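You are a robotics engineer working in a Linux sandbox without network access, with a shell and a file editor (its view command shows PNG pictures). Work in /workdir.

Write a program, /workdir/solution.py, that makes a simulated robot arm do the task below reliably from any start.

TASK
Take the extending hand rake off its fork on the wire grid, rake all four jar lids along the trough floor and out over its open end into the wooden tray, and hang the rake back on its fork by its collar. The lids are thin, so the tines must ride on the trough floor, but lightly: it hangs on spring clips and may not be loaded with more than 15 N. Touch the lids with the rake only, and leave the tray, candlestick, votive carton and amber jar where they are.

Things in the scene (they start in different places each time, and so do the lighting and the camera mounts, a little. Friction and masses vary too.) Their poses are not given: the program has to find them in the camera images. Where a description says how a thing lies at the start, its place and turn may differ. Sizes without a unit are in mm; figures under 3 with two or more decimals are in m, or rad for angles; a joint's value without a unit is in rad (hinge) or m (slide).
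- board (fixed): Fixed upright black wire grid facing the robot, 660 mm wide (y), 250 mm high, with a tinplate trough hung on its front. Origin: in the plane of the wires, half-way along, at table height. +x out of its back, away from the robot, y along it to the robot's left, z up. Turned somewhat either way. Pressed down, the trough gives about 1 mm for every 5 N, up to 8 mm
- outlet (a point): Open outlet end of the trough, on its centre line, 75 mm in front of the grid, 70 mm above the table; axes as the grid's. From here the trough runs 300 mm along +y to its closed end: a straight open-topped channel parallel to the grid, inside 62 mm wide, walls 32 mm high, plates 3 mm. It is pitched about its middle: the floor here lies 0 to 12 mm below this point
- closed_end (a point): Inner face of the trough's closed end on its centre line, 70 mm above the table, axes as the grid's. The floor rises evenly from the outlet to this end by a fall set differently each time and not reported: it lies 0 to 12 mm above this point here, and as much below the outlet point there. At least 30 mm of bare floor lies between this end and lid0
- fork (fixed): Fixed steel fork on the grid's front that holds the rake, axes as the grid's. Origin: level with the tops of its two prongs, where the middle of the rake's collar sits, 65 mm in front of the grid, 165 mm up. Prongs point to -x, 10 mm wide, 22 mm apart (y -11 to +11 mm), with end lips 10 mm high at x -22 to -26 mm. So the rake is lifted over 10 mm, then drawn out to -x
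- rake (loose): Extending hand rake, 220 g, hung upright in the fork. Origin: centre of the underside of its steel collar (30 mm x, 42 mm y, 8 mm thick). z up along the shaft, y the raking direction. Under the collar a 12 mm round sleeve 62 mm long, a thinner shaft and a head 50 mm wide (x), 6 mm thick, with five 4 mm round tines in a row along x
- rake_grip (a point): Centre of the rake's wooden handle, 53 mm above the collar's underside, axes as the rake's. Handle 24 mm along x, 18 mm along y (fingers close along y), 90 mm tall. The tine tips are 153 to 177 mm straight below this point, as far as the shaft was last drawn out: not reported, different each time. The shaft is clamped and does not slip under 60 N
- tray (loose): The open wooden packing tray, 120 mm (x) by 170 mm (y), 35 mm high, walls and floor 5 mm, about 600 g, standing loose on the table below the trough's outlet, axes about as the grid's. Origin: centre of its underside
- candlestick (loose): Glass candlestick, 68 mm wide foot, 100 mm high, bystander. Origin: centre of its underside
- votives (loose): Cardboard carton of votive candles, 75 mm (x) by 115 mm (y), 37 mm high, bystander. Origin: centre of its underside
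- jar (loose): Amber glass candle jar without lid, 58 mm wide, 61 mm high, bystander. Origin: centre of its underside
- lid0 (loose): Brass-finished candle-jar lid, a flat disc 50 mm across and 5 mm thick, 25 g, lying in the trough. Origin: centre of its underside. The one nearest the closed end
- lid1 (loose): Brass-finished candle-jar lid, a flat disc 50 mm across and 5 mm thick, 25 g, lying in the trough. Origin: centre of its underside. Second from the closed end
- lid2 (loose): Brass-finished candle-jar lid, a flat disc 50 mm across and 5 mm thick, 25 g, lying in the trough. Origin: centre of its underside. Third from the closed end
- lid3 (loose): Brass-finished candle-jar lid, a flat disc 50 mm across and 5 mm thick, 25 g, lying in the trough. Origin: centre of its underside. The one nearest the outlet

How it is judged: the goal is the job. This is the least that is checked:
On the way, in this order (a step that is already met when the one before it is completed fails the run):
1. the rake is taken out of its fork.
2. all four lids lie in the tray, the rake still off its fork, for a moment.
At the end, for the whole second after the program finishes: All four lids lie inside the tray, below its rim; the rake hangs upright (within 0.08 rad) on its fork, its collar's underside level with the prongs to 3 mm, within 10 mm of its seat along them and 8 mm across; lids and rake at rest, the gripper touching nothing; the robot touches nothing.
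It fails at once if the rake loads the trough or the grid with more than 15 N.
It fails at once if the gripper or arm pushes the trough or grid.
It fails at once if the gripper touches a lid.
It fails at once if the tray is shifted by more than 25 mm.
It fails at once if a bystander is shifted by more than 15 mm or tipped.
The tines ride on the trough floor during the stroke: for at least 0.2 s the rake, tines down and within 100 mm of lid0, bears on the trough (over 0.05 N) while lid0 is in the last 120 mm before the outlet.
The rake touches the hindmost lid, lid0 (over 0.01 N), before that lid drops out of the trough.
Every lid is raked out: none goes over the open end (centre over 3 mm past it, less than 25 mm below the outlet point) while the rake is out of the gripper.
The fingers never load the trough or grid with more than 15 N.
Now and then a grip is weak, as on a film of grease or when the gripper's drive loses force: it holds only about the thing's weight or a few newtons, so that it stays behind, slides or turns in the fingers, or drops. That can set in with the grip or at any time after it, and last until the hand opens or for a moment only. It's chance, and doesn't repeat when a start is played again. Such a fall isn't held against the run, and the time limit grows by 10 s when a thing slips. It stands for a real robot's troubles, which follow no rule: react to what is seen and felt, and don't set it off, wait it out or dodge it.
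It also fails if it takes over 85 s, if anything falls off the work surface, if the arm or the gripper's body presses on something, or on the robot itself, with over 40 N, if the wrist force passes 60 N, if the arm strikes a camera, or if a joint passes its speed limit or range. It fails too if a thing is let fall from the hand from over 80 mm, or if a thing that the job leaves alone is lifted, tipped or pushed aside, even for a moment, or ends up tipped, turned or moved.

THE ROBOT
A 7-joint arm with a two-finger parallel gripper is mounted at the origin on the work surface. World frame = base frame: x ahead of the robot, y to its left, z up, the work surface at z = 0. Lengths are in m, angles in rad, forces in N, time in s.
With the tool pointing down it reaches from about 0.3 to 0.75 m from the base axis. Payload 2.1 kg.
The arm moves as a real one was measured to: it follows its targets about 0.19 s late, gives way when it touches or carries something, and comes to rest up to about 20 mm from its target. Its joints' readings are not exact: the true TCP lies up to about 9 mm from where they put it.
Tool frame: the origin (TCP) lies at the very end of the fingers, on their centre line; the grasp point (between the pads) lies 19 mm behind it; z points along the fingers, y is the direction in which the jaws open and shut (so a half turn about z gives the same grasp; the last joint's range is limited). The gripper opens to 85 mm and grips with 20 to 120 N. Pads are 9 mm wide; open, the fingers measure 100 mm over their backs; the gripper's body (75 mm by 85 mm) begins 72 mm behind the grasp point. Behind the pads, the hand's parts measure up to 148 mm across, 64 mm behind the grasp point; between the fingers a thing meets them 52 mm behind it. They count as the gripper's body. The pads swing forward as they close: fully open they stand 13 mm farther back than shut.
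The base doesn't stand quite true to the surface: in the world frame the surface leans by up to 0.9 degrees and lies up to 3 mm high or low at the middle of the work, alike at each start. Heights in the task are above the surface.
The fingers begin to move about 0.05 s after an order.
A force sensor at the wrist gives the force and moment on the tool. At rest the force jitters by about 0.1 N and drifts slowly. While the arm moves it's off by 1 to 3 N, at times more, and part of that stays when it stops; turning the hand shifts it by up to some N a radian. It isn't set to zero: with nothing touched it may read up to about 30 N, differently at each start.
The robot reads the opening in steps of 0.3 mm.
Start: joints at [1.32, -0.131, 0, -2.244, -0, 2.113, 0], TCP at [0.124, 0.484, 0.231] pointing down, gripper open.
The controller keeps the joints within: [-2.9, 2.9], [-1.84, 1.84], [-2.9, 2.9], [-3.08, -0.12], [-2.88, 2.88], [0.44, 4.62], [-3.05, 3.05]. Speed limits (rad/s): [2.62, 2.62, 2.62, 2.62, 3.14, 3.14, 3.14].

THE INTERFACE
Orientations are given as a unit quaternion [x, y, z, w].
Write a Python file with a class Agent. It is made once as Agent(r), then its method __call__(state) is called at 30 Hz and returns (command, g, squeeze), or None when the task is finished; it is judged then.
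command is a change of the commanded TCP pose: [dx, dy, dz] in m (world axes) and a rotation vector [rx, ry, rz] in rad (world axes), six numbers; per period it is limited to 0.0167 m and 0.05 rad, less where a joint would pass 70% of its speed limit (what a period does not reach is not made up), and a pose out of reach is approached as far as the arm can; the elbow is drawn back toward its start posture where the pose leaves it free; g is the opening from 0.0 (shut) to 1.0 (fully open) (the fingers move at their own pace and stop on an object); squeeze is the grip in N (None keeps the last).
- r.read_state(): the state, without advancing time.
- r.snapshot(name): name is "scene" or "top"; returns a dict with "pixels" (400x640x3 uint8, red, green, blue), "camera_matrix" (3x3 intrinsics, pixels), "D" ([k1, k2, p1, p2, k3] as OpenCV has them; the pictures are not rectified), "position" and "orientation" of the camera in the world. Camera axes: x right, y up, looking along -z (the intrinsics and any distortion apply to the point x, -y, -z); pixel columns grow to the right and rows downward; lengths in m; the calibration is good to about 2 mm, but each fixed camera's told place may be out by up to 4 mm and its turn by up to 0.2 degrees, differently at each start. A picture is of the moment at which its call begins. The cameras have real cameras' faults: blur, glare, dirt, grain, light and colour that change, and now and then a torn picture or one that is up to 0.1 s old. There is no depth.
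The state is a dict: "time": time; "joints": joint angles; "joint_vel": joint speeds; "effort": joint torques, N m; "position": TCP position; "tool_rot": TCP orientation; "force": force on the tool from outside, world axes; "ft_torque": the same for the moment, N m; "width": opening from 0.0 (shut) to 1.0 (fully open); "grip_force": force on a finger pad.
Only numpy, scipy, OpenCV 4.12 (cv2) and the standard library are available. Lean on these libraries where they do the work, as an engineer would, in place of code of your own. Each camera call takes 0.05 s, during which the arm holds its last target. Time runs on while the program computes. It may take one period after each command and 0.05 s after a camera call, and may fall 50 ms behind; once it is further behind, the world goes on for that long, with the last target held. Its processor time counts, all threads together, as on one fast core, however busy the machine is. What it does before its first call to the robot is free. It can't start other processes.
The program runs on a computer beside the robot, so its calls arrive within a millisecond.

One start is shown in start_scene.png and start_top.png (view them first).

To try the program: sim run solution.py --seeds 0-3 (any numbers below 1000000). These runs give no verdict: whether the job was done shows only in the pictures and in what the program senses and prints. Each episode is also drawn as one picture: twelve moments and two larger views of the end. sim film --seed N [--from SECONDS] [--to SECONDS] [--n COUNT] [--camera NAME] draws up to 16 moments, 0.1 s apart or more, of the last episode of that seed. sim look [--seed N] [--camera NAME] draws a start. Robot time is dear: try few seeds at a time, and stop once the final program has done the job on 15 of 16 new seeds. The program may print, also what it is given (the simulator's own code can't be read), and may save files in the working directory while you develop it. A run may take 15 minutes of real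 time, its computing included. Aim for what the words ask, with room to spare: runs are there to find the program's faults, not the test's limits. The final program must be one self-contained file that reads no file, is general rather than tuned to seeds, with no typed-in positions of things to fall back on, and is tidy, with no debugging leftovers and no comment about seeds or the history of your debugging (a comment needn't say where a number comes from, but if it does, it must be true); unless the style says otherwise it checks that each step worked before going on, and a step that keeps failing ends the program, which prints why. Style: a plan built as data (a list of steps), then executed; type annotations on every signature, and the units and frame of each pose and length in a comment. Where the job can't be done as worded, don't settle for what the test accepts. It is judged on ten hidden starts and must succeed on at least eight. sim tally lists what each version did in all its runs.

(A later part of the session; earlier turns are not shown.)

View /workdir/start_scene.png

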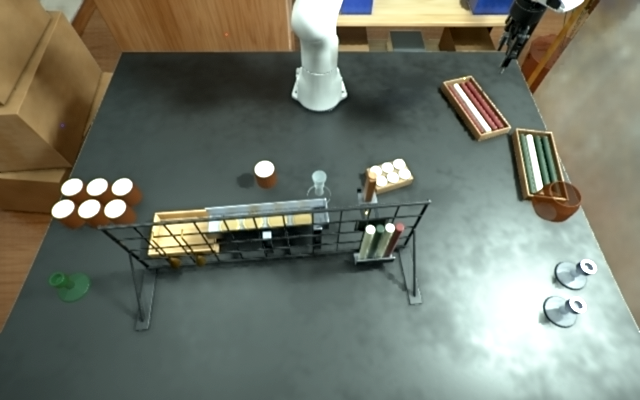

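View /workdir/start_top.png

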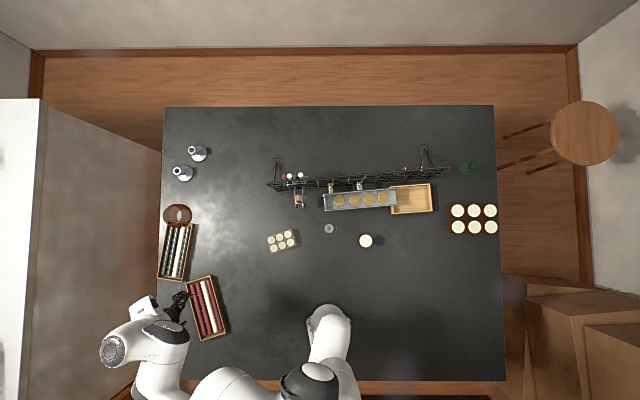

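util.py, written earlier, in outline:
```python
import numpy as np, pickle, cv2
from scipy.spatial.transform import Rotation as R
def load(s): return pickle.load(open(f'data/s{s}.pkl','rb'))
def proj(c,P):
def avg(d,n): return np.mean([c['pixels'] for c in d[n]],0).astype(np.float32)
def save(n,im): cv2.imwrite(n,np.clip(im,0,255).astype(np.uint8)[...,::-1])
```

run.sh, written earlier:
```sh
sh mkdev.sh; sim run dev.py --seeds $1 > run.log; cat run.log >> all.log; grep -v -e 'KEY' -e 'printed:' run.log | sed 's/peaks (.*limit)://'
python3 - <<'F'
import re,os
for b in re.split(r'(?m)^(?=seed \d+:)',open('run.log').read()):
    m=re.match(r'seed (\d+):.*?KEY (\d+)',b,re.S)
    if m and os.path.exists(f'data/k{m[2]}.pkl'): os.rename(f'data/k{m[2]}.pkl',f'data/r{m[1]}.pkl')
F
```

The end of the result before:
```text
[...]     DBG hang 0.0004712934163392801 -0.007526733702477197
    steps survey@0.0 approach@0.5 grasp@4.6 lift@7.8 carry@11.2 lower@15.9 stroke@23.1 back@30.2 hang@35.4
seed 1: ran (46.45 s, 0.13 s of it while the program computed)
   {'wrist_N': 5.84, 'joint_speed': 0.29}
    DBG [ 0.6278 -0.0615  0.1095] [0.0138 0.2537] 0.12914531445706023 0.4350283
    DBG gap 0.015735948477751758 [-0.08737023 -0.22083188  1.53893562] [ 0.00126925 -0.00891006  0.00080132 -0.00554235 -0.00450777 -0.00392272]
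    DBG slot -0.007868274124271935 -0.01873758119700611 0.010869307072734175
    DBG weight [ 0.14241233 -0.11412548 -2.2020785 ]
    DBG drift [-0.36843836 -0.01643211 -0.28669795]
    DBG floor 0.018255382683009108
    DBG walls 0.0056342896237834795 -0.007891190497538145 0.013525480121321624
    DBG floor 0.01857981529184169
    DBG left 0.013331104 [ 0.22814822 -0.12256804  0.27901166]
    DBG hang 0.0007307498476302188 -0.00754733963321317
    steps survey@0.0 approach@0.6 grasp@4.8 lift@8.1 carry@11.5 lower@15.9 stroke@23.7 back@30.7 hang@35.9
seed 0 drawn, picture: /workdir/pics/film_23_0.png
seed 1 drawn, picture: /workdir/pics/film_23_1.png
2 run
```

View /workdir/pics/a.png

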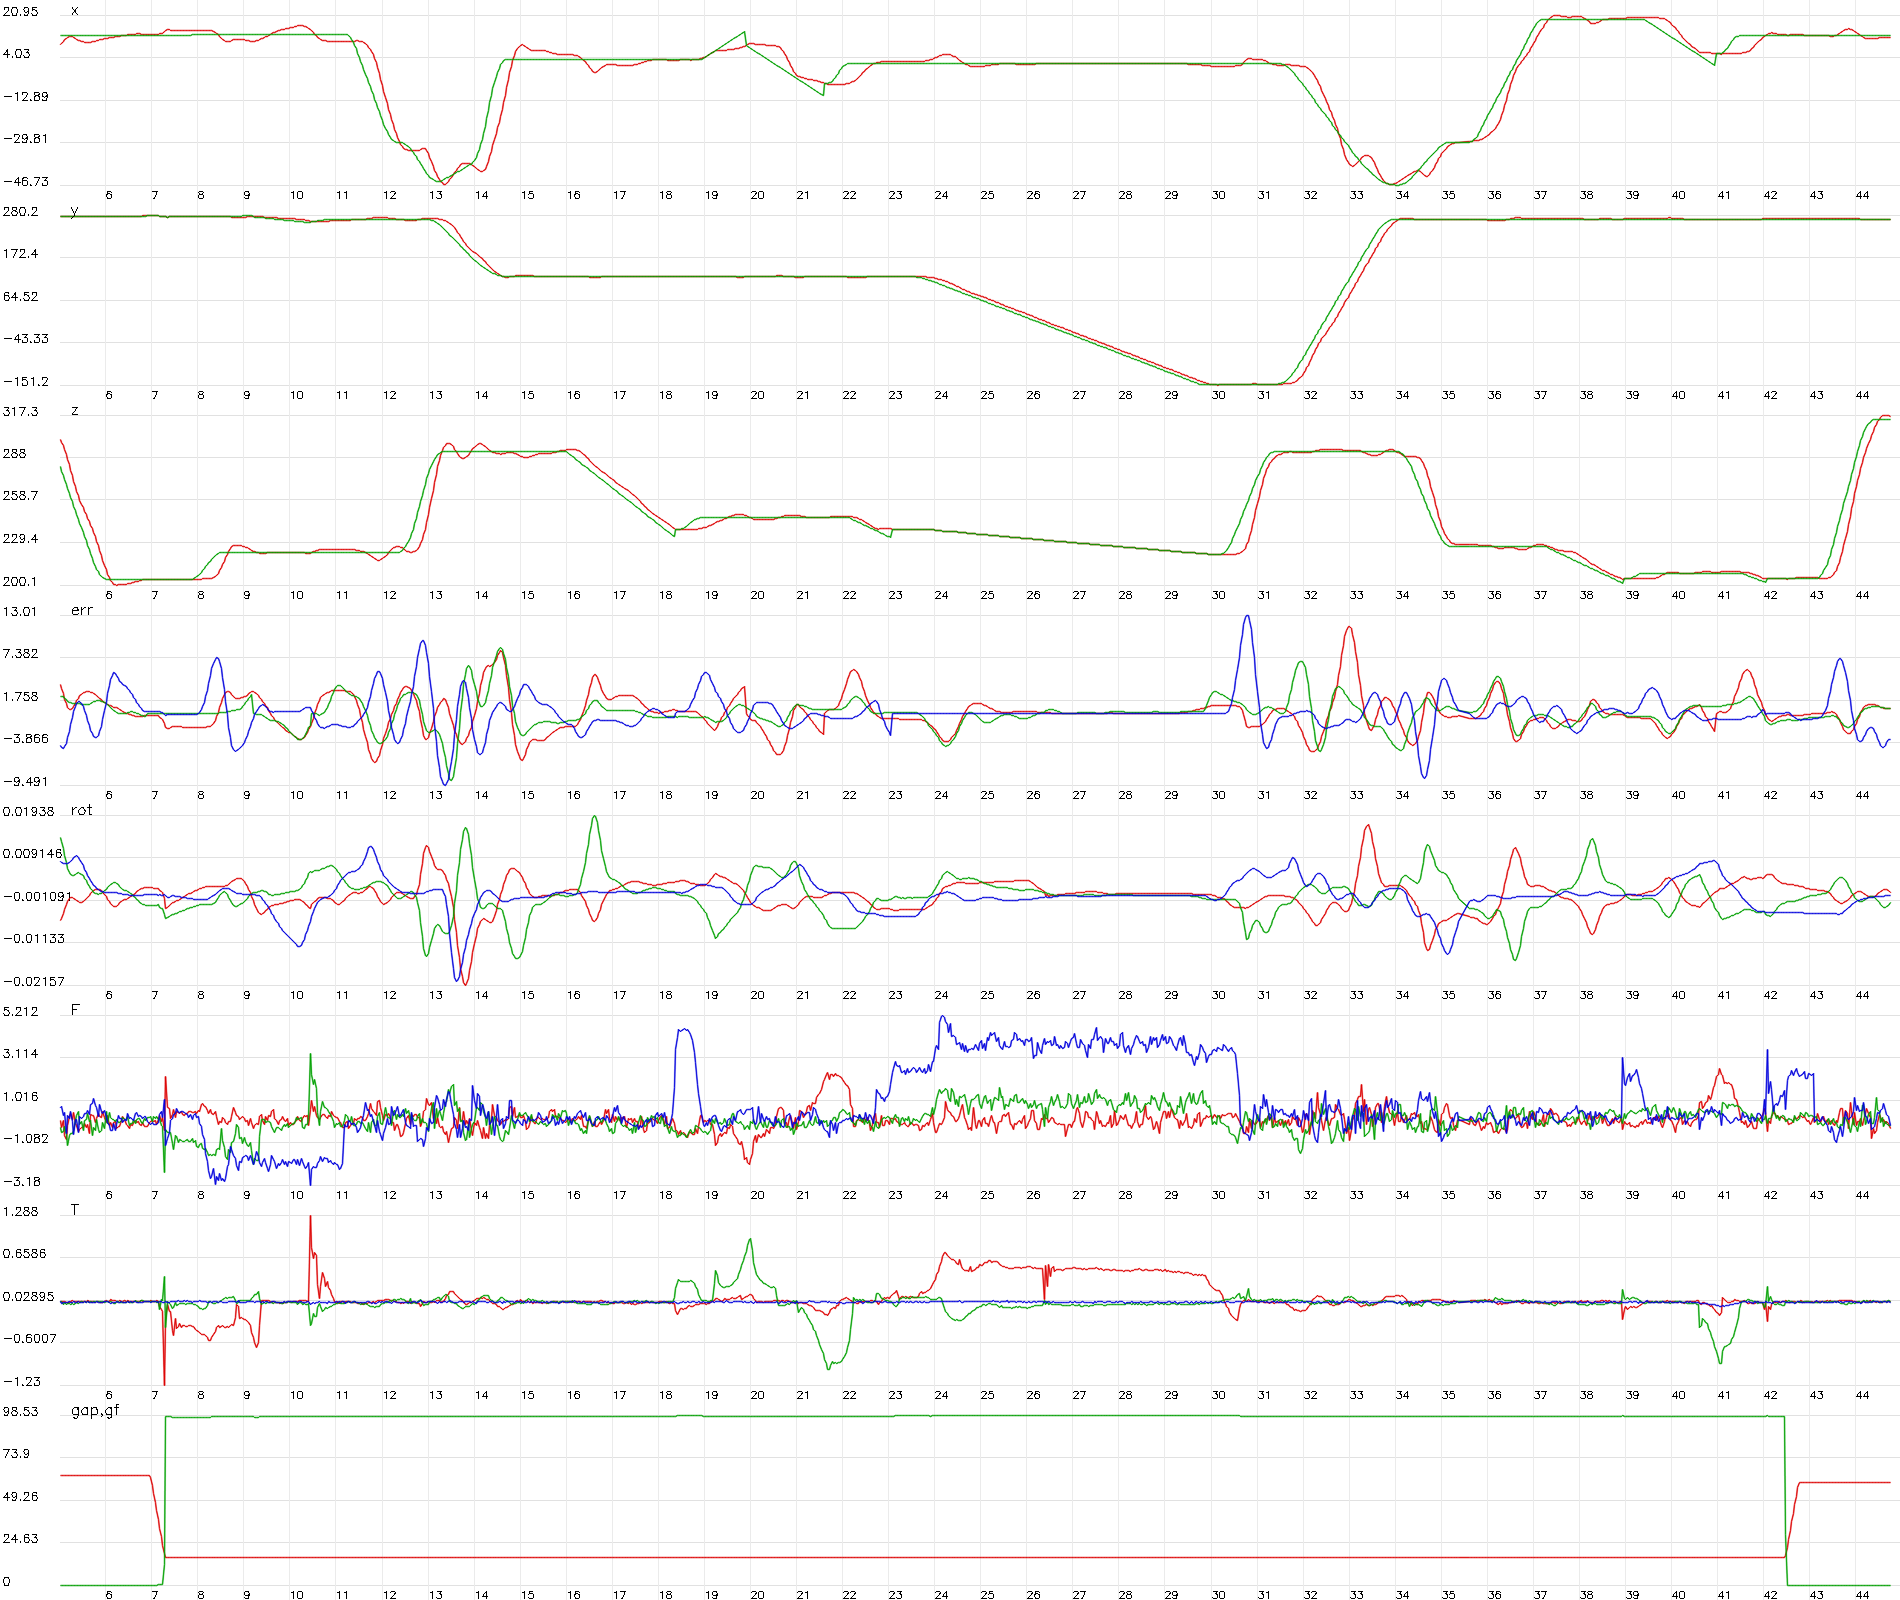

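View /workdir/pics/film_23_0.png

```bash
cd /workdir; cat > ends.py <<'E'
from util import *
import sys, solution as S
ims=[]
for s in sys.argv[1:]:
    L,P,T=pickle.load(open(f'data/r{s}.pkl','rb'))
    if 'end' not in P: print('no end',s); continue
    row=[]
    for k,(pt,hw,hh) in ((0,([0,-.19,.03],30,30)),(1,([0,-.19,.03],45,45)),(1,([.01,L[-1]['pose'][1],.19],36,36))):
        c=P['end'][k]; im=np.mean([x['pixels'] for x in c],0); im=np.pad(im,((50,50),(50,50),(0,0))); u,v=proj(c[0],S.to_world(T,np.array(pt))).astype(int)+50
        z=im[v-hh:v+hh,u-hw:u+hw]; z=z*min(2,240/np.percentile(z,99)); row.append(cv2.resize(z,(300,300),interpolation=cv2.INTER_CUBIC))
    z=np.hstack(row); cv2.putText(z,s,(5,20),0,.7,(255,0,0),2); ims.append(z)
if len(ims)%2: ims.append(ims[0]*0)
save('pics/e.png',np.vstack([np.hstack(ims[i:i+2]) for i in range(0,len(ims),2)]))
E
bash run.sh 2-7; python3 ends.py 0 1 2 3 4 5 6 7
```

View /workdir/pics/e.png

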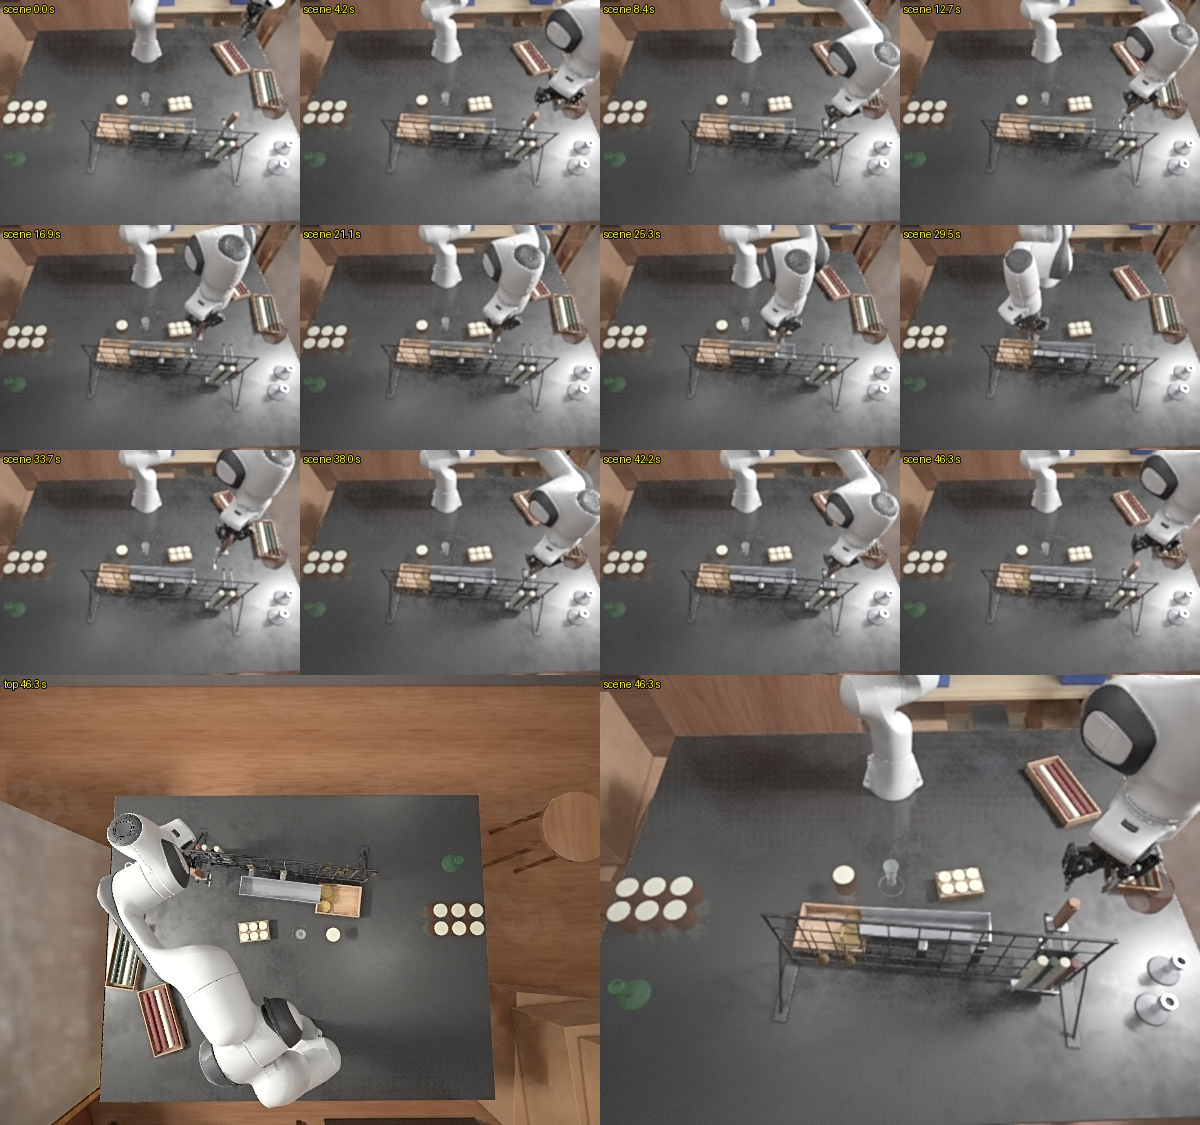

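```text
seed 2: ran (46.08 s, 0.12 s of it while the program computed)
   {'wrist_N': 4.08, 'joint_speed': 0.3}
    DBG [ 0.6039 -0.0716 -0.0946] [0.013  0.2261] 0.12788495807534161 0.44949627
    DBG gap 0.015735948477751758 [-0.27892079 -0.63254374  0.90002967] [ 0.00064531 -0.00245938  0.00053302  0.00146896 -0.0031259  -0.00056002]
    DBG slot -0.0024880595559364505 -0.013298574296837895 0.010810514740901445
    DBG weight [-0.05080577 -0.15153698 -2.4985305 ]
    DBG drift [-0.03534139  0.14480847  0.19424534]
    DBG floor 0.028258213457746956
    DBG walls 0.00666531876953063 -0.007253464045852682 0.013918782815383312
    DBG floor 0.028446674590340865
    DBG left 0.030194681 [-0.15711896  0.04972607 -0.44979638]
    DBG hang 0.0006105948257875415 -0.0055248046197152855
    steps survey@0.0 approach@0.6 grasp@5.0 lift@8.2 carry@11.7 lower@16.1 stroke@23.7 back@30.7 hang@35.6
seed 3: ran (46.28 s, 0.12 s of it while the program computed)
   {'wrist_N': 4.29, 'joint_speed': 0.31}
    DBG [0.5306 0.0134 0.0314] [0.0129 0.234 ] 0.12878338724012542 0.43625948
    DBG gap 0.015735948477751758 [-0.12657989 -0.62698335 -2.29694049] [ 0.00088756 -0.00118731  0.00088397  0.00246333 -0.00414825  0.00108836]
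    DBG slot -0.0011063267889350192 -0.011920535876077332 0.010814209087142312
    DBG weight [ 0.00895991 -0.38397264 -2.52840129]
    DBG drift [ 0.32135604 -0.04396975  0.06653984]
    DBG floor 0.015744803714131644
    DBG walls 0.006243415825563746 -0.007824582106659544 0.01406799793222329
    DBG floor 0.016067013948212944
    DBG left 0.012656822 [-0.23637314  0.11782275 -0.10778019]
    DBG hang 0.0005987540896316979 -0.004721310040432877
    steps survey@0.0 approach@0.6 grasp@3.7 lift@7.7 carry@11.2 lower@15.8 stroke@23.8 back@30.8 hang@35.7
seed 4: ran (15.16 s, 0.07 s of it while the program computed)
   {'wrist_N': 12.2, 'joint_speed': 0.31}
    Traceback (most recent call last):
      File "/workdir/dev.py", line 472, in __call__
        try: o=super().__call__(st)
               ~~~~~~~~~~~~~~~~^^^^
      File "/workdir/dev.py", line 464, in __call__
        return next(self.running, None)
      File "/workdir/dev.py", line 459, in execute
        yield from getattr(self.job, self.step)()
      File "/workdir/dev.py", line 395, in carry
        yield from arm.move(self.seat + [-DRAW_CLEAR_HEAD, 0, CARRY_LIFT], (x - 0.04, y + 0.03, z), (x, y, z), speed=0.12)
      File "/workdir/dev.py", line 287, in move
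        raise StepFailed(f"something is in the way (force {felt.round(1)} N)")
    program.StepFailed: something is in the way (force [-1.5  9.5 -0.7] N)
    DBG [ 0.55   -0.0922 -0.0979] [0.0172 0.2397] 0.1306919748641635 0.48270398
    DBG gap 0.017766393442622954 [ 0.23005496 -0.64778888  0.22977688] [ 1.25220491e-03 -4.73958179e-03 -3.51937475e-05 -1.97075508e-04
     -3.26108352e-03  2.62331858e-03]
    DBG slot -0.004749679665180473 -0.016121124661521935 0.011371444996341462
    DBG weight [ 0.11316038 -0.6117057   0.42790343]
    Traceback (most recent call last):
      File "/workdir/dev.py", line 472, in __call__
        try: o=super().__call__(st)
               ~~~~~~~~~~~~~~~~^^^^
      File "/workdir/dev.py", line 464, in __call__
        return next(self.running, None)
      File "/workdir/dev.py", line 459, in execute
        yield from getattr(self.job, self.step)()
      File "/workdir/dev.py", line 395, in carry
        yield from arm.move(self.seat + [-DRAW_CLEAR_HEAD, 0, CARRY_LIFT], (x - 0.04, y + 0.03, z), (x, y, z), speed=0.12)
      File "/workdir/dev.py", line 287, in move
        raise StepFailed(f"something is in the way (force {felt.round(1)} N)")
    program.StepFailed: something is in the way (force [-1.5  9.5 -0.7] N)
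    
    steps survey@0.0 approach@0.5 grasp@4.1 lift@7.3 carry@10.6
seed 5: ran (45.99 s, 0.11 s of it while the program computed)
   {'wrist_N': 5.12, 'joint_speed': 0.31}
    DBG [ 0.5152 -0.1027 -0.0496] [0.0179 0.2276] 0.12840439974287451 0.4267826
    DBG gap 0.015735948477751758 [-0.41782887 -0.35243102 -0.045124  ] [ 0.00056287 -0.00230495  0.00039089  0.0026896  -0.00284714  0.00051932]
    DBG slot -0.001817281004337895 -0.012769180580162742 0.010951899575824847
    DBG weight [-0.15395781  0.18124252 -2.07754011]
    DBG drift [-0.11844774 -0.07981464 -0.37554065]
    DBG floor 0.014271299454080733
    DBG walls 0.005785462047512069 -0.007774490257006394 0.013559952304518463
    DBG floor 0.01485613323920526
    DBG left 0.011098757 [ 0.27464179 -0.21776107 -0.03942767]
    DBG hang 0.0005923049988271201 -0.006924730645544866
    steps survey@0.0 approach@0.6 grasp@4.3 lift@7.8 carry@11.1 lower@15.4 stroke@23.1 back@30.1 hang@35.0
seed 6: ran (46.5 s, 0.12 s of it while the program computed)
   {'wrist_N': 4.18, 'joint_speed': 0.32}
    DBG [ 0.503   0.03   -0.0262] [0.008  0.2513] 0.1310683462214996 0.45684993
    DBG gap 0.015735948477751758 [-0.19009442 -0.52149929  0.42785966] [ 0.00121872 -0.00285006  0.00036404 -0.00061485 -0.00332956  0.00282475]
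    DBG slot -0.002673283658232384 -0.013496656963639664 0.01082337330540728
    DBG weight [-0.10138669 -0.27319413 -1.83485303]
    DBG drift [ 0.15291396  0.1254727  -0.27840935]
    DBG floor 0.029348470612502064
    DBG walls 0.008927515594655414 -0.004920046784711347 0.013847562379366761
    DBG floor 0.029931287309238247
    DBG left 0.023312159 [-0.01658407 -0.07817881 -0.19457399]
    DBG hang 0.00041785174332872876 -0.0037947756549933072
    steps survey@0.0 approach@0.6 grasp@3.7 lift@7.7 carry@11.2 lower@16.0 stroke@23.7 back@30.7 hang@35.9
seed 7: ran (46.81 s, 0.09 s of it while the program computed)
   {'wrist_N': 4.21, 'joint_speed': 0.31}
    DBG [ 0.5798  0.0243 -0.0587] [0.0107 0.285 ] 0.13244979455164807 0.43271226
    DBG gap 0.015735948477751758 [ 0.07386437 -0.56074431 -1.92549144] [ 9.17142408e-04 -1.20629243e-03  6.59597164e-04  1.93199629e-03
     -3.51721399e-03  7.89360035e-05]
    DBG slot -0.0011299429244728265 -0.01192589632429264 0.010795953399819813
    DBG weight [ 0.03353081  0.28485633 -2.528432  ]
    DBG drift [-0.13414279 -0.26233555  0.09187522]
    DBG floor 0.028428999159958612
    DBG walls 0.006423758263753686 -0.007801766844299736 0.014225525108053423
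    DBG floor 0.028570920446712555
    DBG left 0.007177893 [-0.15193849 -0.17003323 -0.08310804]
    DBG hang 0.0005797108947377116 -0.00498345210076599
    steps survey@0.0 approach@0.5 grasp@4.6 lift@7.8 carry@11.2 lower@16.3 stroke@24.0 back@31.0 hang@36.2
seed 2 drawn, picture: /workdir/pics/film_29_2.png
seed 3 drawn, picture: /workdir/pics/film_29_3.png
seed 4 drawn, picture: /workdir/pics/film_29_4.png
seed 5 drawn, picture: /workdir/pics/film_29_5.png
seed 6 drawn, picture: /workdir/pics/film_29_6.png
seed 7 drawn, picture: /workdir/pics/film_29_7.png
6 run
```

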